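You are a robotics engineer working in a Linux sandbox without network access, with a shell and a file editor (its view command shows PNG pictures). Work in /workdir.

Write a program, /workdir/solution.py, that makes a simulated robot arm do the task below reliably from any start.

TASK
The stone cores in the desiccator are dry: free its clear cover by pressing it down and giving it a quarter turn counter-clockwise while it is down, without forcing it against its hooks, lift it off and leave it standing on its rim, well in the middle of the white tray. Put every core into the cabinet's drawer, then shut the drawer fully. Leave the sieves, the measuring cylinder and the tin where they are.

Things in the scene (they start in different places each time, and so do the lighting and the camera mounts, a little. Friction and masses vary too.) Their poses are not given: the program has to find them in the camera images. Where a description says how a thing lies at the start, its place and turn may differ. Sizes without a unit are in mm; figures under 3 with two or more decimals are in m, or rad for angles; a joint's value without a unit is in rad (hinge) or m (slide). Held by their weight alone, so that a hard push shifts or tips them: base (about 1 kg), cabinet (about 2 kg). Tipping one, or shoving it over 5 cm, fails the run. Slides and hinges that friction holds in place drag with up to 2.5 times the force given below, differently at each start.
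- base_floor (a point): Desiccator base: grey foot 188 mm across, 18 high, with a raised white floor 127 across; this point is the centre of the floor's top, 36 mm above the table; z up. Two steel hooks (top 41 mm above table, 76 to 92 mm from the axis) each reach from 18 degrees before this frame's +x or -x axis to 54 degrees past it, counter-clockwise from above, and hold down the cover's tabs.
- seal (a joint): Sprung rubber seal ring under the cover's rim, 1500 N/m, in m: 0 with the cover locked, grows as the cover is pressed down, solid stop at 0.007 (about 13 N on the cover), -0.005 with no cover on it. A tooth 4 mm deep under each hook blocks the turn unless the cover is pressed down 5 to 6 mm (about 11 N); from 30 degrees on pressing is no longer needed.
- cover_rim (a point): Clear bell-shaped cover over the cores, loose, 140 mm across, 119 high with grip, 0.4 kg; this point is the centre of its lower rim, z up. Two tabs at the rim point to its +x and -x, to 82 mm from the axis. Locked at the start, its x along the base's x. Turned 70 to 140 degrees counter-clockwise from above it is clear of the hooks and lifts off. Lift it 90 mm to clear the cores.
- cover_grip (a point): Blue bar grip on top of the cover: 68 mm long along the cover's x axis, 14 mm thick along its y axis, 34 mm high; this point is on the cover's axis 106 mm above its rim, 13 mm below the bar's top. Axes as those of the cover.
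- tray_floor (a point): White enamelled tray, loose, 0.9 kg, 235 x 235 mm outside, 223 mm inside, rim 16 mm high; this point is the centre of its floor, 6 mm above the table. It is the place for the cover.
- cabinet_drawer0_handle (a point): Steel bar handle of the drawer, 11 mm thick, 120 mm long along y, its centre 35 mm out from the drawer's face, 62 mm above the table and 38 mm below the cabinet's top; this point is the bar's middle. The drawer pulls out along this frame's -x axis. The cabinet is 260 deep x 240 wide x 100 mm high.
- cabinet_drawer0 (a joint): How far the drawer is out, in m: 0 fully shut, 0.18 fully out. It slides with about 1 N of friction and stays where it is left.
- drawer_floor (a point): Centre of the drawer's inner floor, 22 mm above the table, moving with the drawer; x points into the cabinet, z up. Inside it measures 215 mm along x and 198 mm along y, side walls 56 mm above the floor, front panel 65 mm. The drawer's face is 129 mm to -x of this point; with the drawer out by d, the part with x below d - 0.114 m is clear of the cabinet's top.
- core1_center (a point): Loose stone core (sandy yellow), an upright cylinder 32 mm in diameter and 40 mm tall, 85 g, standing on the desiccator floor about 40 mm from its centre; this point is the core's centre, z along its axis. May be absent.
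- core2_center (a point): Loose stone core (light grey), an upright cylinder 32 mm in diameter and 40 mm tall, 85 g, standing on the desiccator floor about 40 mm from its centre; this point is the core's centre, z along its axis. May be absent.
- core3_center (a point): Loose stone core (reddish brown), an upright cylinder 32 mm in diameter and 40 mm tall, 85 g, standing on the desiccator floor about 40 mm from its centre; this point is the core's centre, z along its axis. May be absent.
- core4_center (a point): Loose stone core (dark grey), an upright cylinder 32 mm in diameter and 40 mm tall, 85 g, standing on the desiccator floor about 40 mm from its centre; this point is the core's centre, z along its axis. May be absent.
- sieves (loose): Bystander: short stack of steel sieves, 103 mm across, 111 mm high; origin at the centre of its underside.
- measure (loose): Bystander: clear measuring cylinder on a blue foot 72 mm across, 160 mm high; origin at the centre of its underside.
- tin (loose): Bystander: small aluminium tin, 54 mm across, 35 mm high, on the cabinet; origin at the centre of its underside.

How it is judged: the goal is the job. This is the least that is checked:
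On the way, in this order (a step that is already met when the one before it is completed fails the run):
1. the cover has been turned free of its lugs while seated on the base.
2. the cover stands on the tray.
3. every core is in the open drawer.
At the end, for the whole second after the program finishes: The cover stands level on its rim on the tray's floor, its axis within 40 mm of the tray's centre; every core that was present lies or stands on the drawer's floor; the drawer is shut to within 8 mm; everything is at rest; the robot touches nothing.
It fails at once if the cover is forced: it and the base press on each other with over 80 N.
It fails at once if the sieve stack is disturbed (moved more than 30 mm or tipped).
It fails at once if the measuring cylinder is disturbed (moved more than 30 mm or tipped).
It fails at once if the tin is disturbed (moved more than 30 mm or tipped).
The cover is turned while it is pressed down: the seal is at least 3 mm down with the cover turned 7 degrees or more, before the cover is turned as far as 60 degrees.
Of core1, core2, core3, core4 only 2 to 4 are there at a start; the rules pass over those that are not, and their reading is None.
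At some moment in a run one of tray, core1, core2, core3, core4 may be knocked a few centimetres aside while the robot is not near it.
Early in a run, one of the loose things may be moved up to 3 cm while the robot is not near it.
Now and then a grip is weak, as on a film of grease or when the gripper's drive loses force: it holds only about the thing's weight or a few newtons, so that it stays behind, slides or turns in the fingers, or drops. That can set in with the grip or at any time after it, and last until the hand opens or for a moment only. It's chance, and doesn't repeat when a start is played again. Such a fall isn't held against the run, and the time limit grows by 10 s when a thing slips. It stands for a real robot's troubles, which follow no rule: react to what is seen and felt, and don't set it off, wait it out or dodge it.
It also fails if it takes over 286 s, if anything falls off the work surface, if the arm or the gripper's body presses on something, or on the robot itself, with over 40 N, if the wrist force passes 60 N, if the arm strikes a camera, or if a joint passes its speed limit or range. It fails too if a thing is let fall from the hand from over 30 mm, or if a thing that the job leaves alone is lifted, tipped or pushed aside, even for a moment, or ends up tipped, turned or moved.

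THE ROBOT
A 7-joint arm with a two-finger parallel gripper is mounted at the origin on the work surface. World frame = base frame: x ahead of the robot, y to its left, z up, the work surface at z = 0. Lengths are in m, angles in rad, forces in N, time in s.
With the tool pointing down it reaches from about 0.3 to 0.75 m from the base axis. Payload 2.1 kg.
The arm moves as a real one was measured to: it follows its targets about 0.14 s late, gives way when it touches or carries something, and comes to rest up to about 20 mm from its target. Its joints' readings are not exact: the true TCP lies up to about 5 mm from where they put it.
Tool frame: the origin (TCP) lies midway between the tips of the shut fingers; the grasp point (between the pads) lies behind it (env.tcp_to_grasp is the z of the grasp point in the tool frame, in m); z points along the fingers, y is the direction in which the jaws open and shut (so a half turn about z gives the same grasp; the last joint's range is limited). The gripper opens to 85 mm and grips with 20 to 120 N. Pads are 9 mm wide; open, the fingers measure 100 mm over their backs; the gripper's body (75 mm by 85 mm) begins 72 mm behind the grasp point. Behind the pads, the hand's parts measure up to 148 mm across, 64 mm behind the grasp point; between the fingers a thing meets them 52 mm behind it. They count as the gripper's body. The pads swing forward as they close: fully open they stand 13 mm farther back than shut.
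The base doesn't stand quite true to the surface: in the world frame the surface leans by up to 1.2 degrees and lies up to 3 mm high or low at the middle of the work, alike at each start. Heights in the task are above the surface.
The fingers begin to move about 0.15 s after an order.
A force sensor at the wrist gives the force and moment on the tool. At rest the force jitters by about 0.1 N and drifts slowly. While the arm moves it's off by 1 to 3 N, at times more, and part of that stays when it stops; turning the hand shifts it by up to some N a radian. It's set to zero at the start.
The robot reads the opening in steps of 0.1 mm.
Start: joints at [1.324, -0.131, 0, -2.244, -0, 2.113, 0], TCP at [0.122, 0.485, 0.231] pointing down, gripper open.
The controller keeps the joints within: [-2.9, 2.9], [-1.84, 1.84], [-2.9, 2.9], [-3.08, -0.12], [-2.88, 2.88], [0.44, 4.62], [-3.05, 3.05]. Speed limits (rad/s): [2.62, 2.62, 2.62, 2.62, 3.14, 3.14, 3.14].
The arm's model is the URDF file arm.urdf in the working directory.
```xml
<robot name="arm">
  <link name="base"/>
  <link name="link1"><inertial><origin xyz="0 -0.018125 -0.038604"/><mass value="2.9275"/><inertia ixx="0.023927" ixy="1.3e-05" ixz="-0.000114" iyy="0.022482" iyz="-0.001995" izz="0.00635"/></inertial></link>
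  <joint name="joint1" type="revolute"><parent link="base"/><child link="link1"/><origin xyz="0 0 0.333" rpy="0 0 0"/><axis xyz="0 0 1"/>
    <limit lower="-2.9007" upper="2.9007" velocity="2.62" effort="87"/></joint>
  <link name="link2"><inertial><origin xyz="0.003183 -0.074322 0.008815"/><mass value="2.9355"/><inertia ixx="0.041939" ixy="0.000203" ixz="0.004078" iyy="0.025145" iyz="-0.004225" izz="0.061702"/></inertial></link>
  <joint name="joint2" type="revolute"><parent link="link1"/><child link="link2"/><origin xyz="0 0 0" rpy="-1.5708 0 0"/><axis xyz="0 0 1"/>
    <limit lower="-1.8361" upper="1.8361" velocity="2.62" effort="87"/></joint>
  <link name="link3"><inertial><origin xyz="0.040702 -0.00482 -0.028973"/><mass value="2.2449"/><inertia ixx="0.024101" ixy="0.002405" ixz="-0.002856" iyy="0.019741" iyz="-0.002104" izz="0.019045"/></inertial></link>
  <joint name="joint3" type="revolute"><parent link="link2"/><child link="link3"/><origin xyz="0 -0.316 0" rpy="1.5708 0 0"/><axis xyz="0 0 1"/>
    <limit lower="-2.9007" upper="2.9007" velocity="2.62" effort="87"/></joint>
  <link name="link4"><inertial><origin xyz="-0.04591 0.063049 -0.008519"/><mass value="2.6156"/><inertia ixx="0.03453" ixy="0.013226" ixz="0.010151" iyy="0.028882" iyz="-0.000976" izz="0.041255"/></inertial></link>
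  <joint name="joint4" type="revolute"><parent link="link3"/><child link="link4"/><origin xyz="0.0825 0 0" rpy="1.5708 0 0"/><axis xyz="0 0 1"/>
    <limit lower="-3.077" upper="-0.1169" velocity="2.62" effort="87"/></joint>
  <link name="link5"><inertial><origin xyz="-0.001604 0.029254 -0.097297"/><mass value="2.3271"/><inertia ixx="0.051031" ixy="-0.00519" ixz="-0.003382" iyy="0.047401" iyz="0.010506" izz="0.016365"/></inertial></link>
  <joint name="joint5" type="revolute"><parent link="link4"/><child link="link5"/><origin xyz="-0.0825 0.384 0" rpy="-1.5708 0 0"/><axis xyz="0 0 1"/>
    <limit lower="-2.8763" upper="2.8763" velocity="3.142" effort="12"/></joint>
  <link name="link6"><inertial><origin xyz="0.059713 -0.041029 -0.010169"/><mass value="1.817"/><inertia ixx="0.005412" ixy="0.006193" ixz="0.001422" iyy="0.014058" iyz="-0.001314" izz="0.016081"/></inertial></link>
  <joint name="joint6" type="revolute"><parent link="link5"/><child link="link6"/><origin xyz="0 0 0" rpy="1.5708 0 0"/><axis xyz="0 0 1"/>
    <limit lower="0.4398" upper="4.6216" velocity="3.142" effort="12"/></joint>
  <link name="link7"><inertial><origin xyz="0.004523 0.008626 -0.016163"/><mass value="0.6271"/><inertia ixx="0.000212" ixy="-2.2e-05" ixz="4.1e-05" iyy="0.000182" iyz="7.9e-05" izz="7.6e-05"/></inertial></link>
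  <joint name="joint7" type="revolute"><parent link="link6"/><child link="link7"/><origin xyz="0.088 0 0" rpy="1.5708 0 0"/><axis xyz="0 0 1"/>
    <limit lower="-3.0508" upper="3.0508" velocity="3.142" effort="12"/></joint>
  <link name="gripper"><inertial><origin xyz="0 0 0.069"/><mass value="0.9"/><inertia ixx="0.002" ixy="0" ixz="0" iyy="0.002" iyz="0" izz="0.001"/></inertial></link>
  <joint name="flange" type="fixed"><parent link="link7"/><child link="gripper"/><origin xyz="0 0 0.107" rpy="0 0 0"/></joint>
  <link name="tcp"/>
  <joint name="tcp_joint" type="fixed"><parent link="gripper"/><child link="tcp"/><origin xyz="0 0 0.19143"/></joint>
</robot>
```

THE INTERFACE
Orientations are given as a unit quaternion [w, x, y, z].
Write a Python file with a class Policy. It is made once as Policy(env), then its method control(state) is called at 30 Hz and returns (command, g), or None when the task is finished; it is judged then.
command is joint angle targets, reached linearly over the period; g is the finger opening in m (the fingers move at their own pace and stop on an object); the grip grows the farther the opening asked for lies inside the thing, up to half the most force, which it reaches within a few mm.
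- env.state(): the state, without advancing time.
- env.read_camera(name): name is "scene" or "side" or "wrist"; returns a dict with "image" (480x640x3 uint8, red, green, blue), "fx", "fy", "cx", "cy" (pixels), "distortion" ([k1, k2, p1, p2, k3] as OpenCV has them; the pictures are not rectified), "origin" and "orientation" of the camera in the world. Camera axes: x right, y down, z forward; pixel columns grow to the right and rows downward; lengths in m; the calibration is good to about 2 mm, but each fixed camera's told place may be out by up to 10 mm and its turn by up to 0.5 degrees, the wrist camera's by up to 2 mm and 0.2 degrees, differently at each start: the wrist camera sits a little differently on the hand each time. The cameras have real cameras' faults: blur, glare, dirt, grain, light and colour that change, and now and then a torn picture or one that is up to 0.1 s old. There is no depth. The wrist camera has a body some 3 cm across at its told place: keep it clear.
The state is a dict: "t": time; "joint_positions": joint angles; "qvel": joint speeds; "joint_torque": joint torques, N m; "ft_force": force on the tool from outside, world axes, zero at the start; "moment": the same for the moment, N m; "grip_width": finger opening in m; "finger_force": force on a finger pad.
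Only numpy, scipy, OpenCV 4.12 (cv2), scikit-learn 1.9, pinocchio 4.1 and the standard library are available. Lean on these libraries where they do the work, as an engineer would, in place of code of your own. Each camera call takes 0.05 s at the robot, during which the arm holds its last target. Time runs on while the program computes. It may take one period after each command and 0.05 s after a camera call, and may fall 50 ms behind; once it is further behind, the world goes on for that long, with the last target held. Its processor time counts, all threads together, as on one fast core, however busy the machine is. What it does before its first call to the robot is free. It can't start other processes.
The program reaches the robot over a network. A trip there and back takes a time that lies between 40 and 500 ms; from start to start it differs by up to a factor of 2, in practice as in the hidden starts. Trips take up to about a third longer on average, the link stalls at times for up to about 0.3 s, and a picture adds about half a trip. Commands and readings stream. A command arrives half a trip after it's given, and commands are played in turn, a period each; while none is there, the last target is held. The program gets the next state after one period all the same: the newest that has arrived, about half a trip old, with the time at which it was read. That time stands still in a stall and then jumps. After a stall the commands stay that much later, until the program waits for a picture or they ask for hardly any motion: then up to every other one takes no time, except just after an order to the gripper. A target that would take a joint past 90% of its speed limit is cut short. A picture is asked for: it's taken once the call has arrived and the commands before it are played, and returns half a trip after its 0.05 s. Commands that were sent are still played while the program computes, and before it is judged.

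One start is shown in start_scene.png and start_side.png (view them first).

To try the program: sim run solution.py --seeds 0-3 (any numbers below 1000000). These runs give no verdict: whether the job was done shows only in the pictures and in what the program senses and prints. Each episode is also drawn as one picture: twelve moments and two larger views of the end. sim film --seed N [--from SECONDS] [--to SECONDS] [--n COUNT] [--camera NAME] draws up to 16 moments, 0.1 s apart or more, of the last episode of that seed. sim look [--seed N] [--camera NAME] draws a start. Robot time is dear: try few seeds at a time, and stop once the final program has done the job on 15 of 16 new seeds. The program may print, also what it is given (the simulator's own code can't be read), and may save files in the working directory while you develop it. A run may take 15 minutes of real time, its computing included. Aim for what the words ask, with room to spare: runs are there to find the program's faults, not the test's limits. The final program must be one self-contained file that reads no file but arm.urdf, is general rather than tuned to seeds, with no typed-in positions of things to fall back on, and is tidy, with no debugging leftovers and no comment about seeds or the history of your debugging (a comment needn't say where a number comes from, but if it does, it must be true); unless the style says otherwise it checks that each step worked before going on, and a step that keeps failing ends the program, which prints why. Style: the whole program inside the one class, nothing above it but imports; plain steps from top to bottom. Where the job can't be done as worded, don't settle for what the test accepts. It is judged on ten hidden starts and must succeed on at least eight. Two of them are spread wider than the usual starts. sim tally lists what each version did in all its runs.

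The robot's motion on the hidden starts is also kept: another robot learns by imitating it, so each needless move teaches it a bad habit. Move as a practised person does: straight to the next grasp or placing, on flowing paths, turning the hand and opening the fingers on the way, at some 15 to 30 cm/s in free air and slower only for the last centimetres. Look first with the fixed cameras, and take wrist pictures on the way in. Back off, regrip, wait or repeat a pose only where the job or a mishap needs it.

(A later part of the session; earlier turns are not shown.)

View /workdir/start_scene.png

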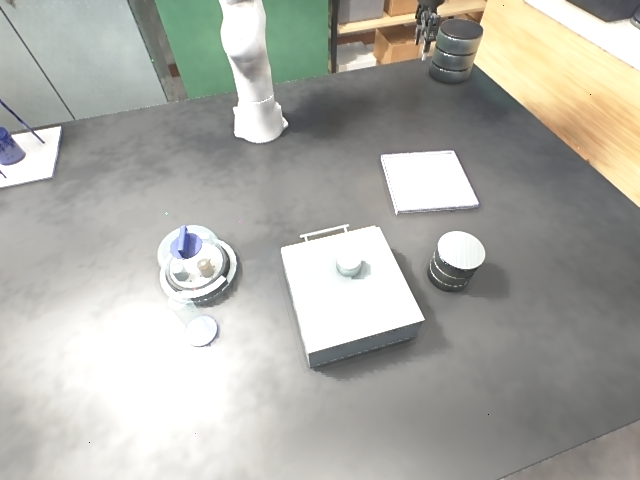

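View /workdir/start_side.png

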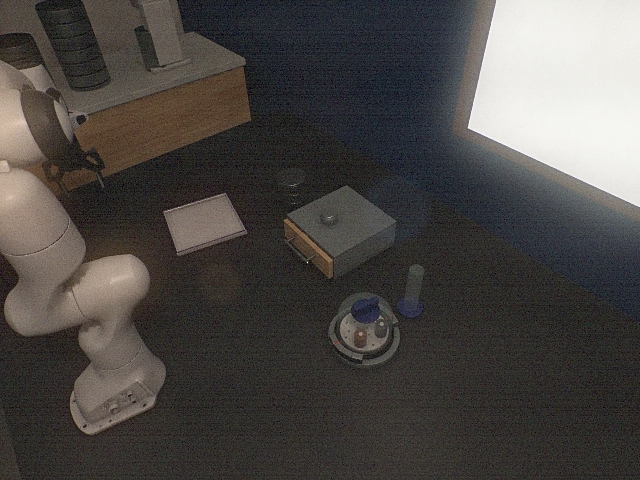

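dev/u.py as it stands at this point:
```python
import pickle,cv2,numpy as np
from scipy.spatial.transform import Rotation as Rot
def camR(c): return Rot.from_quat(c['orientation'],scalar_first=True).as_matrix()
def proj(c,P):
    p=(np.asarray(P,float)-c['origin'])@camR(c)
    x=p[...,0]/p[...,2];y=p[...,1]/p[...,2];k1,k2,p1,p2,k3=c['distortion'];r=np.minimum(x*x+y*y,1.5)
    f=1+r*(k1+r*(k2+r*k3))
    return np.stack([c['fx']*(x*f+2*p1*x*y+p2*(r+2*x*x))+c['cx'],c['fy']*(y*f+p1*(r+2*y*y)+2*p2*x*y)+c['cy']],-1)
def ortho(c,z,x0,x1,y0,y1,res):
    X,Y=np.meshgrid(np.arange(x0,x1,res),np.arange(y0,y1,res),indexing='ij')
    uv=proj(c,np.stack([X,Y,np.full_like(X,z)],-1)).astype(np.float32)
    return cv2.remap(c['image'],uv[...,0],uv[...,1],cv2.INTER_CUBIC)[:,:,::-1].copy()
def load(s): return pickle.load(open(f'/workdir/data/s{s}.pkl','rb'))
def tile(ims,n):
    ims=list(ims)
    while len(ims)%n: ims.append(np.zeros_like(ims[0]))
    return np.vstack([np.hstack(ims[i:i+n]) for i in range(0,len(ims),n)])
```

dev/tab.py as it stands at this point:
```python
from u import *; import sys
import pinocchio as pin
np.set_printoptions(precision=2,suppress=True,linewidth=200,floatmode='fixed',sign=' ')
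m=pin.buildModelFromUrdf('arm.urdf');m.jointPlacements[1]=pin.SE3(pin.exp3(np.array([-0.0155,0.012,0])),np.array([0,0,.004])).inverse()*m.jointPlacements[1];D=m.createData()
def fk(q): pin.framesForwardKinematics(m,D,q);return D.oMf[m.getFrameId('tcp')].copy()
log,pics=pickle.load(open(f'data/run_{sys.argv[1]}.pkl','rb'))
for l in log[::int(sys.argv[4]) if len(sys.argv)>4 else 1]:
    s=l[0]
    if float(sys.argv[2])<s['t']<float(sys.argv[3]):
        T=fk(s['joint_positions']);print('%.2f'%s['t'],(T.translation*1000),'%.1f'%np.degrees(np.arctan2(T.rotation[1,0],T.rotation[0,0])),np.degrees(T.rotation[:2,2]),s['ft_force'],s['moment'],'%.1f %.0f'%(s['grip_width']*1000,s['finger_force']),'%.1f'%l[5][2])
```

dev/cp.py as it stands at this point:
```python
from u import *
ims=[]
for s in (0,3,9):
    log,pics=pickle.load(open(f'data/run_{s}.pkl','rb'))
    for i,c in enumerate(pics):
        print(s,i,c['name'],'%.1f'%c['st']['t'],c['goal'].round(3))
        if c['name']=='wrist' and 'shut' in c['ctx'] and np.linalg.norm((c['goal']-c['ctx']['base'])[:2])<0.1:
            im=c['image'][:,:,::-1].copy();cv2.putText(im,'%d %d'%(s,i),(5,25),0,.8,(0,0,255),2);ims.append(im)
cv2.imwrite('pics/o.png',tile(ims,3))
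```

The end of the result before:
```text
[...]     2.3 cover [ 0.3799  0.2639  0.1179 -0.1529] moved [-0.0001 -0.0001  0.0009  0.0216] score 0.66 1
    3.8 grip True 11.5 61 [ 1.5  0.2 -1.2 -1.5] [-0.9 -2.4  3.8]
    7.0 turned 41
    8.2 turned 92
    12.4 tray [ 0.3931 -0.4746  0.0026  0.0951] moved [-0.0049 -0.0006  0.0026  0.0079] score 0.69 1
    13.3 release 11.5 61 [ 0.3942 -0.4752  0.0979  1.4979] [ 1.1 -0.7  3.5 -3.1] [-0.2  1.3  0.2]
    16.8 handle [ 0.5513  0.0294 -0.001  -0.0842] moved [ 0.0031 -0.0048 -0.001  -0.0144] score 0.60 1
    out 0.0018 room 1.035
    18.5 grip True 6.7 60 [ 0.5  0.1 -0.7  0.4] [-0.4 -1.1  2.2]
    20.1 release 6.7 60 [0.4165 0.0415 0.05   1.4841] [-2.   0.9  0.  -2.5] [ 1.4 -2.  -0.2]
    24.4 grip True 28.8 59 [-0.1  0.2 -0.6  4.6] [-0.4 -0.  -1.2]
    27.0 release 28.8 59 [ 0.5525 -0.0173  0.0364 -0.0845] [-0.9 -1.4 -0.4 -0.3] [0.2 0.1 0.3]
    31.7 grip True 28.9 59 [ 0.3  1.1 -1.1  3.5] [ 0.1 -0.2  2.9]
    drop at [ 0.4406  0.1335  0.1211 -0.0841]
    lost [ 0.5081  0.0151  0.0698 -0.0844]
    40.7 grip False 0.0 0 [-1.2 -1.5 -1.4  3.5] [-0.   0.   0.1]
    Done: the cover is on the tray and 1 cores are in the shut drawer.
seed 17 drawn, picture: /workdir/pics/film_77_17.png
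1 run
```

```bash
cd /workdir && mkdir -p data/col && cp data/run_{0,7,10,17}.pkl data/col/ && cp data/run_3.pkl data/col/old3.pkl && cp data/run_9.pkl data/col/old9.pkl; cat > dev/cp.py <<'E'
from u import *; import sys
ims=[]
for s in sys.argv[1:]:
    log,pics=pickle.load(open(f'data/run_{s}.pkl','rb'))
    for i,c in enumerate(pics):
        if c['name']=='wrist' and 'shut' in c['ctx'] and i>6:
            im=cv2.resize(c['image'][:,:,::-1],(480,360));cv2.putText(im,'%s %d %.1f'%(s,i,c['st']['t']),(5,25),0,.8,(0,0,255),2);ims.append(im)
cv2.imwrite('pics/o.png',tile(ims,4))
E
python dev/cp.py 7 10; cp pics/o.png pics/o2.png; python dev/cp.py 0 17; python dev/tab.py 7 29.2 30.4; python dev/tab.py 7 50.8 53 2;  python dev/tab.py 10 24.2 26 2; sim tally | tail -5
```

View /workdir/pics/o2.png

View /workdir/pics/o.png

```text
29.23 [484.58 -47.47 122.46] 1.0 [ 0.62  0.37] [-1.30 -0.30 -1.60] [ 0.07  0.03 -0.01] 29.1 59 0.8
29.26 [490.78 -40.86 122.24] 0.6 [ 0.63  0.36] [ 0.30 -1.14 -0.37] [ 0.07  0.01 -0.02] 29.1 59 0.8
29.29 [497.12 -34.40 121.96] 0.3 [ 0.63  0.36] [-0.05 -0.34 -0.76] [ 0.06  0.00 -0.01] 29.1 59 0.8
29.32 [503.52 -28.06 121.58] -0.1 [ 0.62  0.36] [-0.49 -0.72  0.30] [ 0.08 -0.00 -0.02] 29.1 60 0.8
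29.36 [509.97 -21.82 121.13] -0.4 [ 0.59  0.35] [-0.01 -1.45  0.85] [ 0.08 -0.01 -0.02] 29.1 59 0.8
29.39 [516.46 -15.68 120.64] -0.8 [ 0.56  0.35] [ 0.74 -2.01  0.77] [ 0.07 -0.01 -0.02] 29.1 59 0.8
29.43 [522.86  -9.70 120.03] -1.1 [ 0.52  0.35] [ 1.05  0.25  0.23] [ 0.08 -0.05 -0.02] 29.1 59 0.8
29.46 [529.04  -3.94 119.23] -1.4 [ 0.47  0.34] [ 0.54  0.82  1.70] [ 0.10 -0.07 -0.00] 29.1 59 0.8
29.49 [ 534.81    1.43  118.07] -1.6 [ 0.40  0.33] [ 1.13 -0.03  1.41] [ 0.15 -0.09 -0.01] 29.1 59 0.8
29.52 [ 539.98    6.27  116.40] -1.9 [ 0.33  0.33] [ 1.89 -0.08  0.40] [ 0.14 -0.14  0.01] 29.1 59 0.8
29.56 [ 544.42   10.47  114.09] -2.1 [ 0.26  0.32] [ 1.49 -0.76  0.30] [ 0.16 -0.21 -0.01] 29.1 59 0.8
29.59 [ 547.67   13.88  111.02] -2.2 [ 0.12  0.31] [ 0.84 -1.20  0.40] [ 0.16 -0.22 -0.00] 29.1 59 0.8
29.62 [ 549.77   16.50  107.15] -2.3 [-0.06  0.31] [ 0.26 -1.69  0.83] [ 0.18 -0.14 -0.00] 29.1 59 0.8
29.66 [ 551.16   18.31  102.59] -2.4 [-0.19  0.30] [-0.29 -1.47  0.43] [ 0.17 -0.15 -0.01] 29.1 59 0.8
29.69 [ 551.86   19.43   97.36] -2.4 [-0.28  0.30] [ 1.11 -0.32 -0.01] [ 0.15 -0.14  0.00] 29.1 59 0.8
29.73 [ 552.08   19.99   91.70] -2.4 [-0.36  0.30] [ 0.69 -1.27 -0.80] [ 0.12 -0.08 -0.01] 29.1 59 0.8
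29.76 [ 551.99   20.13   85.78] -2.4 [-0.43  0.30] [ 0.27 -1.73 -0.12] [ 0.05 -0.08 -0.02] 29.1 59 0.8
29.79 [ 551.62   20.15   79.72] -2.4 [-0.47  0.31] [-0.10 -1.18 -1.32] [ 0.06 -0.10 -0.02] 29.1 59 0.8
29.82 [ 551.01   20.25   73.69] -2.4 [-0.50  0.31] [ 0.07 -1.41 -1.63] [ 0.07 -0.08 -0.02] 29.1 59 0.8
29.86 [ 550.21   20.36   67.87] -2.4 [-0.54  0.32] [-1.09 -1.21 -2.31] [ 0.06 -0.05 -0.01] 29.1 59 0.8
29.89 [ 549.30   20.43   62.44] -2.4 [-0.59  0.32] [ 0.15 -1.68 -2.82] [ 0.04 -0.04 -0.01] 29.1 59 0.8
29.93 [ 548.39   20.51   57.51] -2.3 [-0.63  0.33] [-0.58 -1.60 -1.91] [ 0.07 -0.05 -0.01] 29.1 59 0.8
29.96 [ 547.53   20.55   53.18] -2.3 [-0.68  0.33] [-0.19 -1.61 -1.08] [ 0.06 -0.03 -0.01] 29.1 59 0.8
29.99 [ 546.76   20.58   49.43] -2.3 [-0.71  0.33] [-0.47 -1.05 -1.24] [ 0.08 -0.04 -0.01] 29.1 59 0.8
30.02 [ 546.15   20.51   46.29] -2.3 [-0.74  0.34] [ 0.15 -0.98 -1.79] [ 0.08 -0.04 -0.02] 29.1 59 0.8
30.06 [ 545.67   20.39   43.63] -2.4 [-0.75  0.34] [ 0.17  0.05 -1.27] [ 0.07 -0.04 -0.01] 29.1 59 0.8
30.09 [ 545.36   20.16   41.42] -2.4 [-0.75  0.34] [-0.79 -0.65 -1.64] [ 0.08 -0.02 -0.03] 29.1 59 0.8
30.12 [ 545.24   19.87   39.58] -2.4 [-0.73  0.35] [-0.62 -1.46 -1.71] [ 0.08 -0.02 -0.01] 29.1 59 0.8
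30.16 [ 545.22   19.52   38.01] -2.5 [-0.71  0.35] [-0.62 -1.91 -0.96] [ 0.06 -0.01 -0.01] 29.1 59 0.8
30.19 [ 545.37   19.12   36.70] -2.5 [-0.66  0.36] [-0.06 -1.14 -1.15] [ 0.06 -0.04 -0.01] 29.1 59 0.8
30.23 [ 545.65   18.68   35.68] -2.6 [-0.60  0.37] [-3.78  2.07  9.80] [ 0.97  0.90 -0.00] 29.1 61 0.6
30.26 [ 546.49   18.60   35.72] -2.6 [-0.44  0.37] [-0.59 -1.23  0.14] [ 0.05  0.02 -0.01] 29.1 59 0.4
30.29 [ 547.11   18.48   35.87] -2.6 [-0.32  0.38] [-0.56 -1.46 -0.34] [ 0.06 -0.03 -0.00] 29.1 59 0.3
30.32 [ 547.42   18.33   35.91] -2.6 [-0.26  0.38] [-0.46 -1.89 -0.64] [ 0.00 -0.06 -0.01] 29.1 59 0.2
30.36 [ 547.55   18.30   35.87] -2.6 [-0.22  0.38] [-0.17 -1.50 -0.85] [ 0.06 -0.06  0.00] 29.1 59 0.1
30.39 [ 547.49   18.32   35.68] -2.6 [-0.18  0.38] [-0.43 -1.48 -0.84] [ 0.07 -0.04 -0.01] 29.1 59 0.1
50.84 [ 502.64 -378.98   48.76] -2.3 [ 0.34  0.19] [-0.61 -1.48  0.06] [ 0.07 -0.03 -0.00] 52.0 0 0.0
50.91 [ 502.73 -378.82   48.74] -2.2 [ 0.34  0.19] [-0.52 -1.49  0.28] [ 0.07 -0.03 -0.01] 52.0 0 0.0
50.98 [ 502.82 -378.74   48.76] -2.2 [ 0.35  0.20] [-0.39 -1.38 -0.17] [ 0.07 -0.03 -0.01] 43.5 0 0.0
51.04 [ 502.87 -378.66   48.77] -2.2 [ 0.35  0.20] [-0.59 -0.47  0.18] [ 0.38 -0.03 -0.01] 33.6 0 0.0
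51.11 [ 503.24 -378.87   49.47] -2.2 [ 0.41  0.16] [ 0.18 -1.57  0.50] [ 0.00 -0.12 -0.00] 29.1 59 0.0
51.17 [ 503.08 -378.73   49.20] -2.2 [ 0.39  0.17] [-0.25 -1.44  0.19] [ 0.07 -0.03 -0.02] 29.1 59 0.8
51.24 [ 503.09 -378.73   49.19] -2.2 [ 0.39  0.17] [-0.19 -1.40 -0.41] [ 0.06 -0.05 -0.02] 29.1 59 0.8
51.31 [ 503.06 -378.70   49.17] -2.2 [ 0.38  0.18] [-0.22 -1.31 -0.45] [ 0.07 -0.03 -0.02] 30.1 32 0.8
51.38 [ 503.09 -378.75   49.74] -2.2 [ 0.40  0.17] [-0.20 -1.50 -1.35] [ 0.06 -0.04 -0.02] 31.6 5 0.8
51.44 [ 502.78 -378.62   52.94] -2.2 [ 0.36  0.19] [-0.19 -1.24 -1.87] [ 0.01 -0.03 -0.02] 31.8 3 0.8
51.51 [ 502.20 -378.43   59.93] -2.2 [ 0.30  0.22] [-1.77 -1.56 -1.88] [ 0.02 -0.02 -0.01] 31.8 2 0.8
51.58 [ 501.87 -378.45   70.59] -2.2 [ 0.25  0.24] [-1.40 -2.04 -0.95] [ 0.09 -0.03 -0.01] 31.6 1 0.8
51.64 [ 501.77 -378.54   83.49] -2.2 [ 0.23  0.25] [-1.00 -0.79 -0.29] [ 0.06 -0.02 -0.01] 20.5 0 0.8
51.71 [ 501.65 -378.37   96.73] -2.2 [ 0.22  0.24] [ 0.14 -1.88 -0.27] [ 0.03 -0.05 -0.00] 4.3 0 0.8
51.77 [ 500.88 -376.86  108.33] -2.1 [ 0.18  0.25] [ 0.00 -1.11  1.83] [ 0.06  0.00 -0.02] 0.0 0 0.0
51.84 [ 500.39 -375.08  115.29] -2.0 [ 0.15  0.27] [-0.44 -1.17  2.01] [ 0.07 -0.04 -0.01] 0.0 0 0.0
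51.91 [ 500.27 -373.95  116.18] -2.0 [ 0.10  0.30] [ 0.49 -2.16  0.17] [ 0.01 -0.09 -0.00] 0.0 0 0.0
51.98 [ 499.68 -372.84  115.16] -1.9 [-0.01  0.38] [-0.43 -1.37 -0.26] [ 0.08 -0.00 -0.01] 0.0 0 0.0
52.04 [ 499.94 -372.44  115.23] -1.9 [-0.02  0.39] [-0.48 -1.40 -0.41] [ 0.08 -0.01 -0.01] 8.4 0 0.0
52.11 [ 500.96 -372.49  116.60] -1.8 [ 0.01  0.36] [-1.04 -1.05 -1.43] [ 0.08  0.03 -0.01] 18.4 0 0.0
52.17 [ 503.03 -372.97  120.51] -1.9 [ 0.05  0.32] [-1.06 -0.12 -2.43] [ 0.08  0.01 -0.01] 28.4 0 0.0
52.24 [ 506.10 -373.78  127.52] -1.9 [ 0.11  0.27] [-1.48 -1.61 -1.98] [ 0.07 -0.00 -0.01] 38.5 0 0.0
52.31 [ 509.78 -374.67  137.13] -2.0 [ 0.17  0.20] [-0.90 -1.64 -0.05] [ 0.07 -0.01 -0.01] 48.4 0 0.0
52.38 [ 513.52 -375.54  148.29] -2.1 [ 0.22  0.15] [-0.45 -2.53  0.25] [ 0.08 -0.03 -0.00] 58.4 0 0.0
52.44 [ 517.03 -376.23  159.99] -2.1 [ 0.25  0.11] [-1.06 -3.02 -0.46] [ 0.06 -0.04 -0.02] 60.0 0 0.0
52.51 [ 520.14 -376.74  171.61] -2.1 [ 0.25  0.09] [-1.54 -3.70  0.55] [ 0.06 -0.04 -0.00] 60.0 0 0.0
52.58 [ 522.97 -377.07  182.98] -2.1 [ 0.22  0.09] [-0.08 -1.36  0.07] [ 0.05 -0.01 -0.01] 60.0 0 0.0
52.64 [ 525.64 -377.25  194.11] -2.1 [ 0.19  0.10] [-1.02 -0.79  0.93] [ 0.07 -0.03 -0.00] 60.0 0 0.0
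52.71 [ 528.30 -377.29  205.07] -2.2 [ 0.14  0.12] [-1.08 -0.66 -0.39] [ 0.07 -0.02 -0.02] 60.0 0 0.0
52.77 [ 530.98 -377.27  215.85] -2.2 [ 0.09  0.14] [-0.35 -1.67 -1.23] [ 0.06 -0.05 -0.01] 60.0 0 0.0
52.84 [ 533.54 -377.06  226.33] -2.2 [ 0.04  0.15] [-0.77 -1.79 -0.42] [ 0.06 -0.05 -0.01] 60.0 0 0.0
52.91 [ 535.72 -376.70  235.91] -2.1 [ 0.00  0.17] [ 0.87 -0.68 -0.52] [ 0.06 -0.04 -0.00] 60.0 0 0.0
52.98 [ 537.56 -376.41  243.51] -2.1 [-0.03  0.18] [-0.17 -1.50  0.68] [ 0.07 -0.04 -0.03] 60.0 0 0.0
24.23 [ 521.10  410.05   48.93] 22.0 [ 0.10 -0.35] [ 0.34  0.56 -0.00] [ 0.07 -0.03  0.01] 47.3 0 0.0
24.29 [ 521.21  410.11   48.96] 22.0 [ 0.12 -0.33] [ 0.62  0.30  0.00] [ 0.09 -0.00  0.01] 37.4 0 0.0
24.36 [ 521.49  410.38   49.49] 22.0 [ 0.17 -0.29] [ 1.55  0.14  0.66] [ 0.17 -0.16 -0.00] 29.2 59 0.0
24.43 [ 521.53  410.49   49.46] 22.0 [ 0.19 -0.27] [-0.17  0.39  4.62] [ 0.15  0.05  0.01] 29.1 60 0.8
24.49 [ 521.56  410.52   49.46] 22.0 [ 0.20 -0.26] [ 0.49  0.36  1.31] [ 0.01  0.01  0.02] 29.1 60 0.8
24.56 [ 521.58  410.57   49.47] 22.0 [ 0.21 -0.26] [ 0.59  0.74  0.33] [ 0.10 -0.09 -0.00] 29.1 59 0.8
24.62 [ 521.68  410.60   49.71] 22.0 [ 0.22 -0.24] [ 0.65  0.85 -1.12] [ 0.08 -0.01  0.02] 30.7 19 0.8
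24.68 [ 521.92  410.78   51.24] 22.0 [ 0.28 -0.20] [ 0.50  0.39 -1.91] [ 0.08 -0.01 -0.00] 31.4 9 0.8
24.76 [ 521.92  410.71   56.97] 22.0 [ 0.30 -0.19] [ 1.02  0.55 -1.69] [ 0.12  0.01  0.03] 31.4 7 0.8
24.82 [ 521.97  410.58   66.16] 22.0 [ 0.31 -0.20] [ 0.15 -0.48 -2.08] [ 0.13  0.03  0.01] 31.4 4 0.8
24.89 [ 522.30  410.63   78.38] 22.0 [ 0.34 -0.20] [ 1.15  0.65 -0.88] [ 0.08 -0.00 -0.01] 26.5 0 0.8
24.96 [ 522.60  410.64   91.90] 22.0 [ 0.38 -0.19] [ 0.54  0.30  0.58] [ 0.08 -0.00  0.01] 10.3 0 0.8
25.02 [ 522.19  410.10  104.24] 22.0 [ 0.38 -0.21] [-0.09  1.06  2.35] [ 0.07 -0.02  0.02] 0.3 0 0.8
25.09 [ 521.44  409.40  111.49] 22.0 [ 0.35 -0.24] [ 0.23  0.39  1.50] [ 0.05  0.01  0.01] 0.0 0 0.0
25.16 [ 521.03  409.02  112.71] 22.0 [ 0.29 -0.29] [ 0.37  0.65 -0.70] [ 0.13 -0.06  0.01] 0.0 0 0.0
25.23 [ 520.60  408.68  112.23] 21.9 [ 0.21 -0.36] [ 0.22  0.43 -0.50] [ 0.08  0.00  0.01] 0.0 0 0.0
25.29 [ 520.50  408.60  112.19] 21.9 [ 0.19 -0.37] [ 0.50  0.63 -0.62] [ 0.09 -0.01  0.01] 4.7 0 0.0
25.36 [ 520.71  408.61  112.73] 21.3 [ 0.18 -0.38] [ 0.32  0.38 -1.32] [ 0.10  0.01  0.00] 14.6 0 0.0
25.43 [ 521.96  408.68  115.26] 20.5 [ 0.18 -0.39] [ 0.40  0.50 -0.88] [ 0.09  0.04 -0.01] 24.7 0 0.0
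25.49 [ 524.55  408.68  120.71] 19.3 [ 0.20 -0.38] [-0.07 -0.22  0.68] [ 0.08  0.01 -0.00] 34.7 0 0.0
25.56 [ 528.17  408.57  129.09] 17.9 [ 0.24 -0.36] [-0.10 -0.22 -1.87] [ 0.10 -0.01  0.01] 44.6 0 0.0
25.62 [ 532.30  408.35  139.58] 16.3 [ 0.29 -0.33] [ 1.12 -0.18 -0.49] [ 0.08 -0.02 -0.01] 54.7 0 0.0
25.69 [ 536.32  408.13  151.10] 14.7 [ 0.33 -0.31] [-1.00  0.55 -0.04] [ 0.10 -0.04  0.01] 59.9 0 0.0
25.76 [ 539.90  407.98  162.79] 13.2 [ 0.35 -0.31] [-0.51  0.61 -0.10] [ 0.07 -0.03 -0.01] 60.0 0 0.0
25.82 [ 543.00  408.03  174.31] 11.6 [ 0.36 -0.31] [ 1.30  1.04  0.74] [ 0.07 -0.04  0.00] 60.0 0 0.0
25.89 [ 545.72  408.24  185.64] 10.1 [ 0.35 -0.33] [ 1.50 -0.91  0.80] [ 0.08 -0.03 -0.00] 60.0 0 0.0
25.96 [ 548.27  408.61  196.79] 8.6 [ 0.35 -0.35] [ 1.23 -0.43 -0.58] [ 0.09 -0.03  0.01] 60.0 0 0.0
version 53, dev/r_17.py: 1 runs, on seeds 17; peak wrist force 15 N, highest fall 18 mm, largest shift of a thing to be left alone 1 mm
version 54, dev/r_0.py: 1 runs, on seeds 0; peak wrist force 18 N, highest fall 15 mm, largest shift of a thing to be left alone 1 mm
version 55, dev/r_10.py: 1 runs, on seeds 10; peak wrist force 21 N, highest fall 56 mm, largest shift of a thing to be left alone 3 mm
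version 56, dev/r_7.py: 1 runs, on seeds 7; peak wrist force 19 N, highest fall 47 mm, largest shift of a thing to be left alone 0 mm
The program as it stands hasn't run.
```

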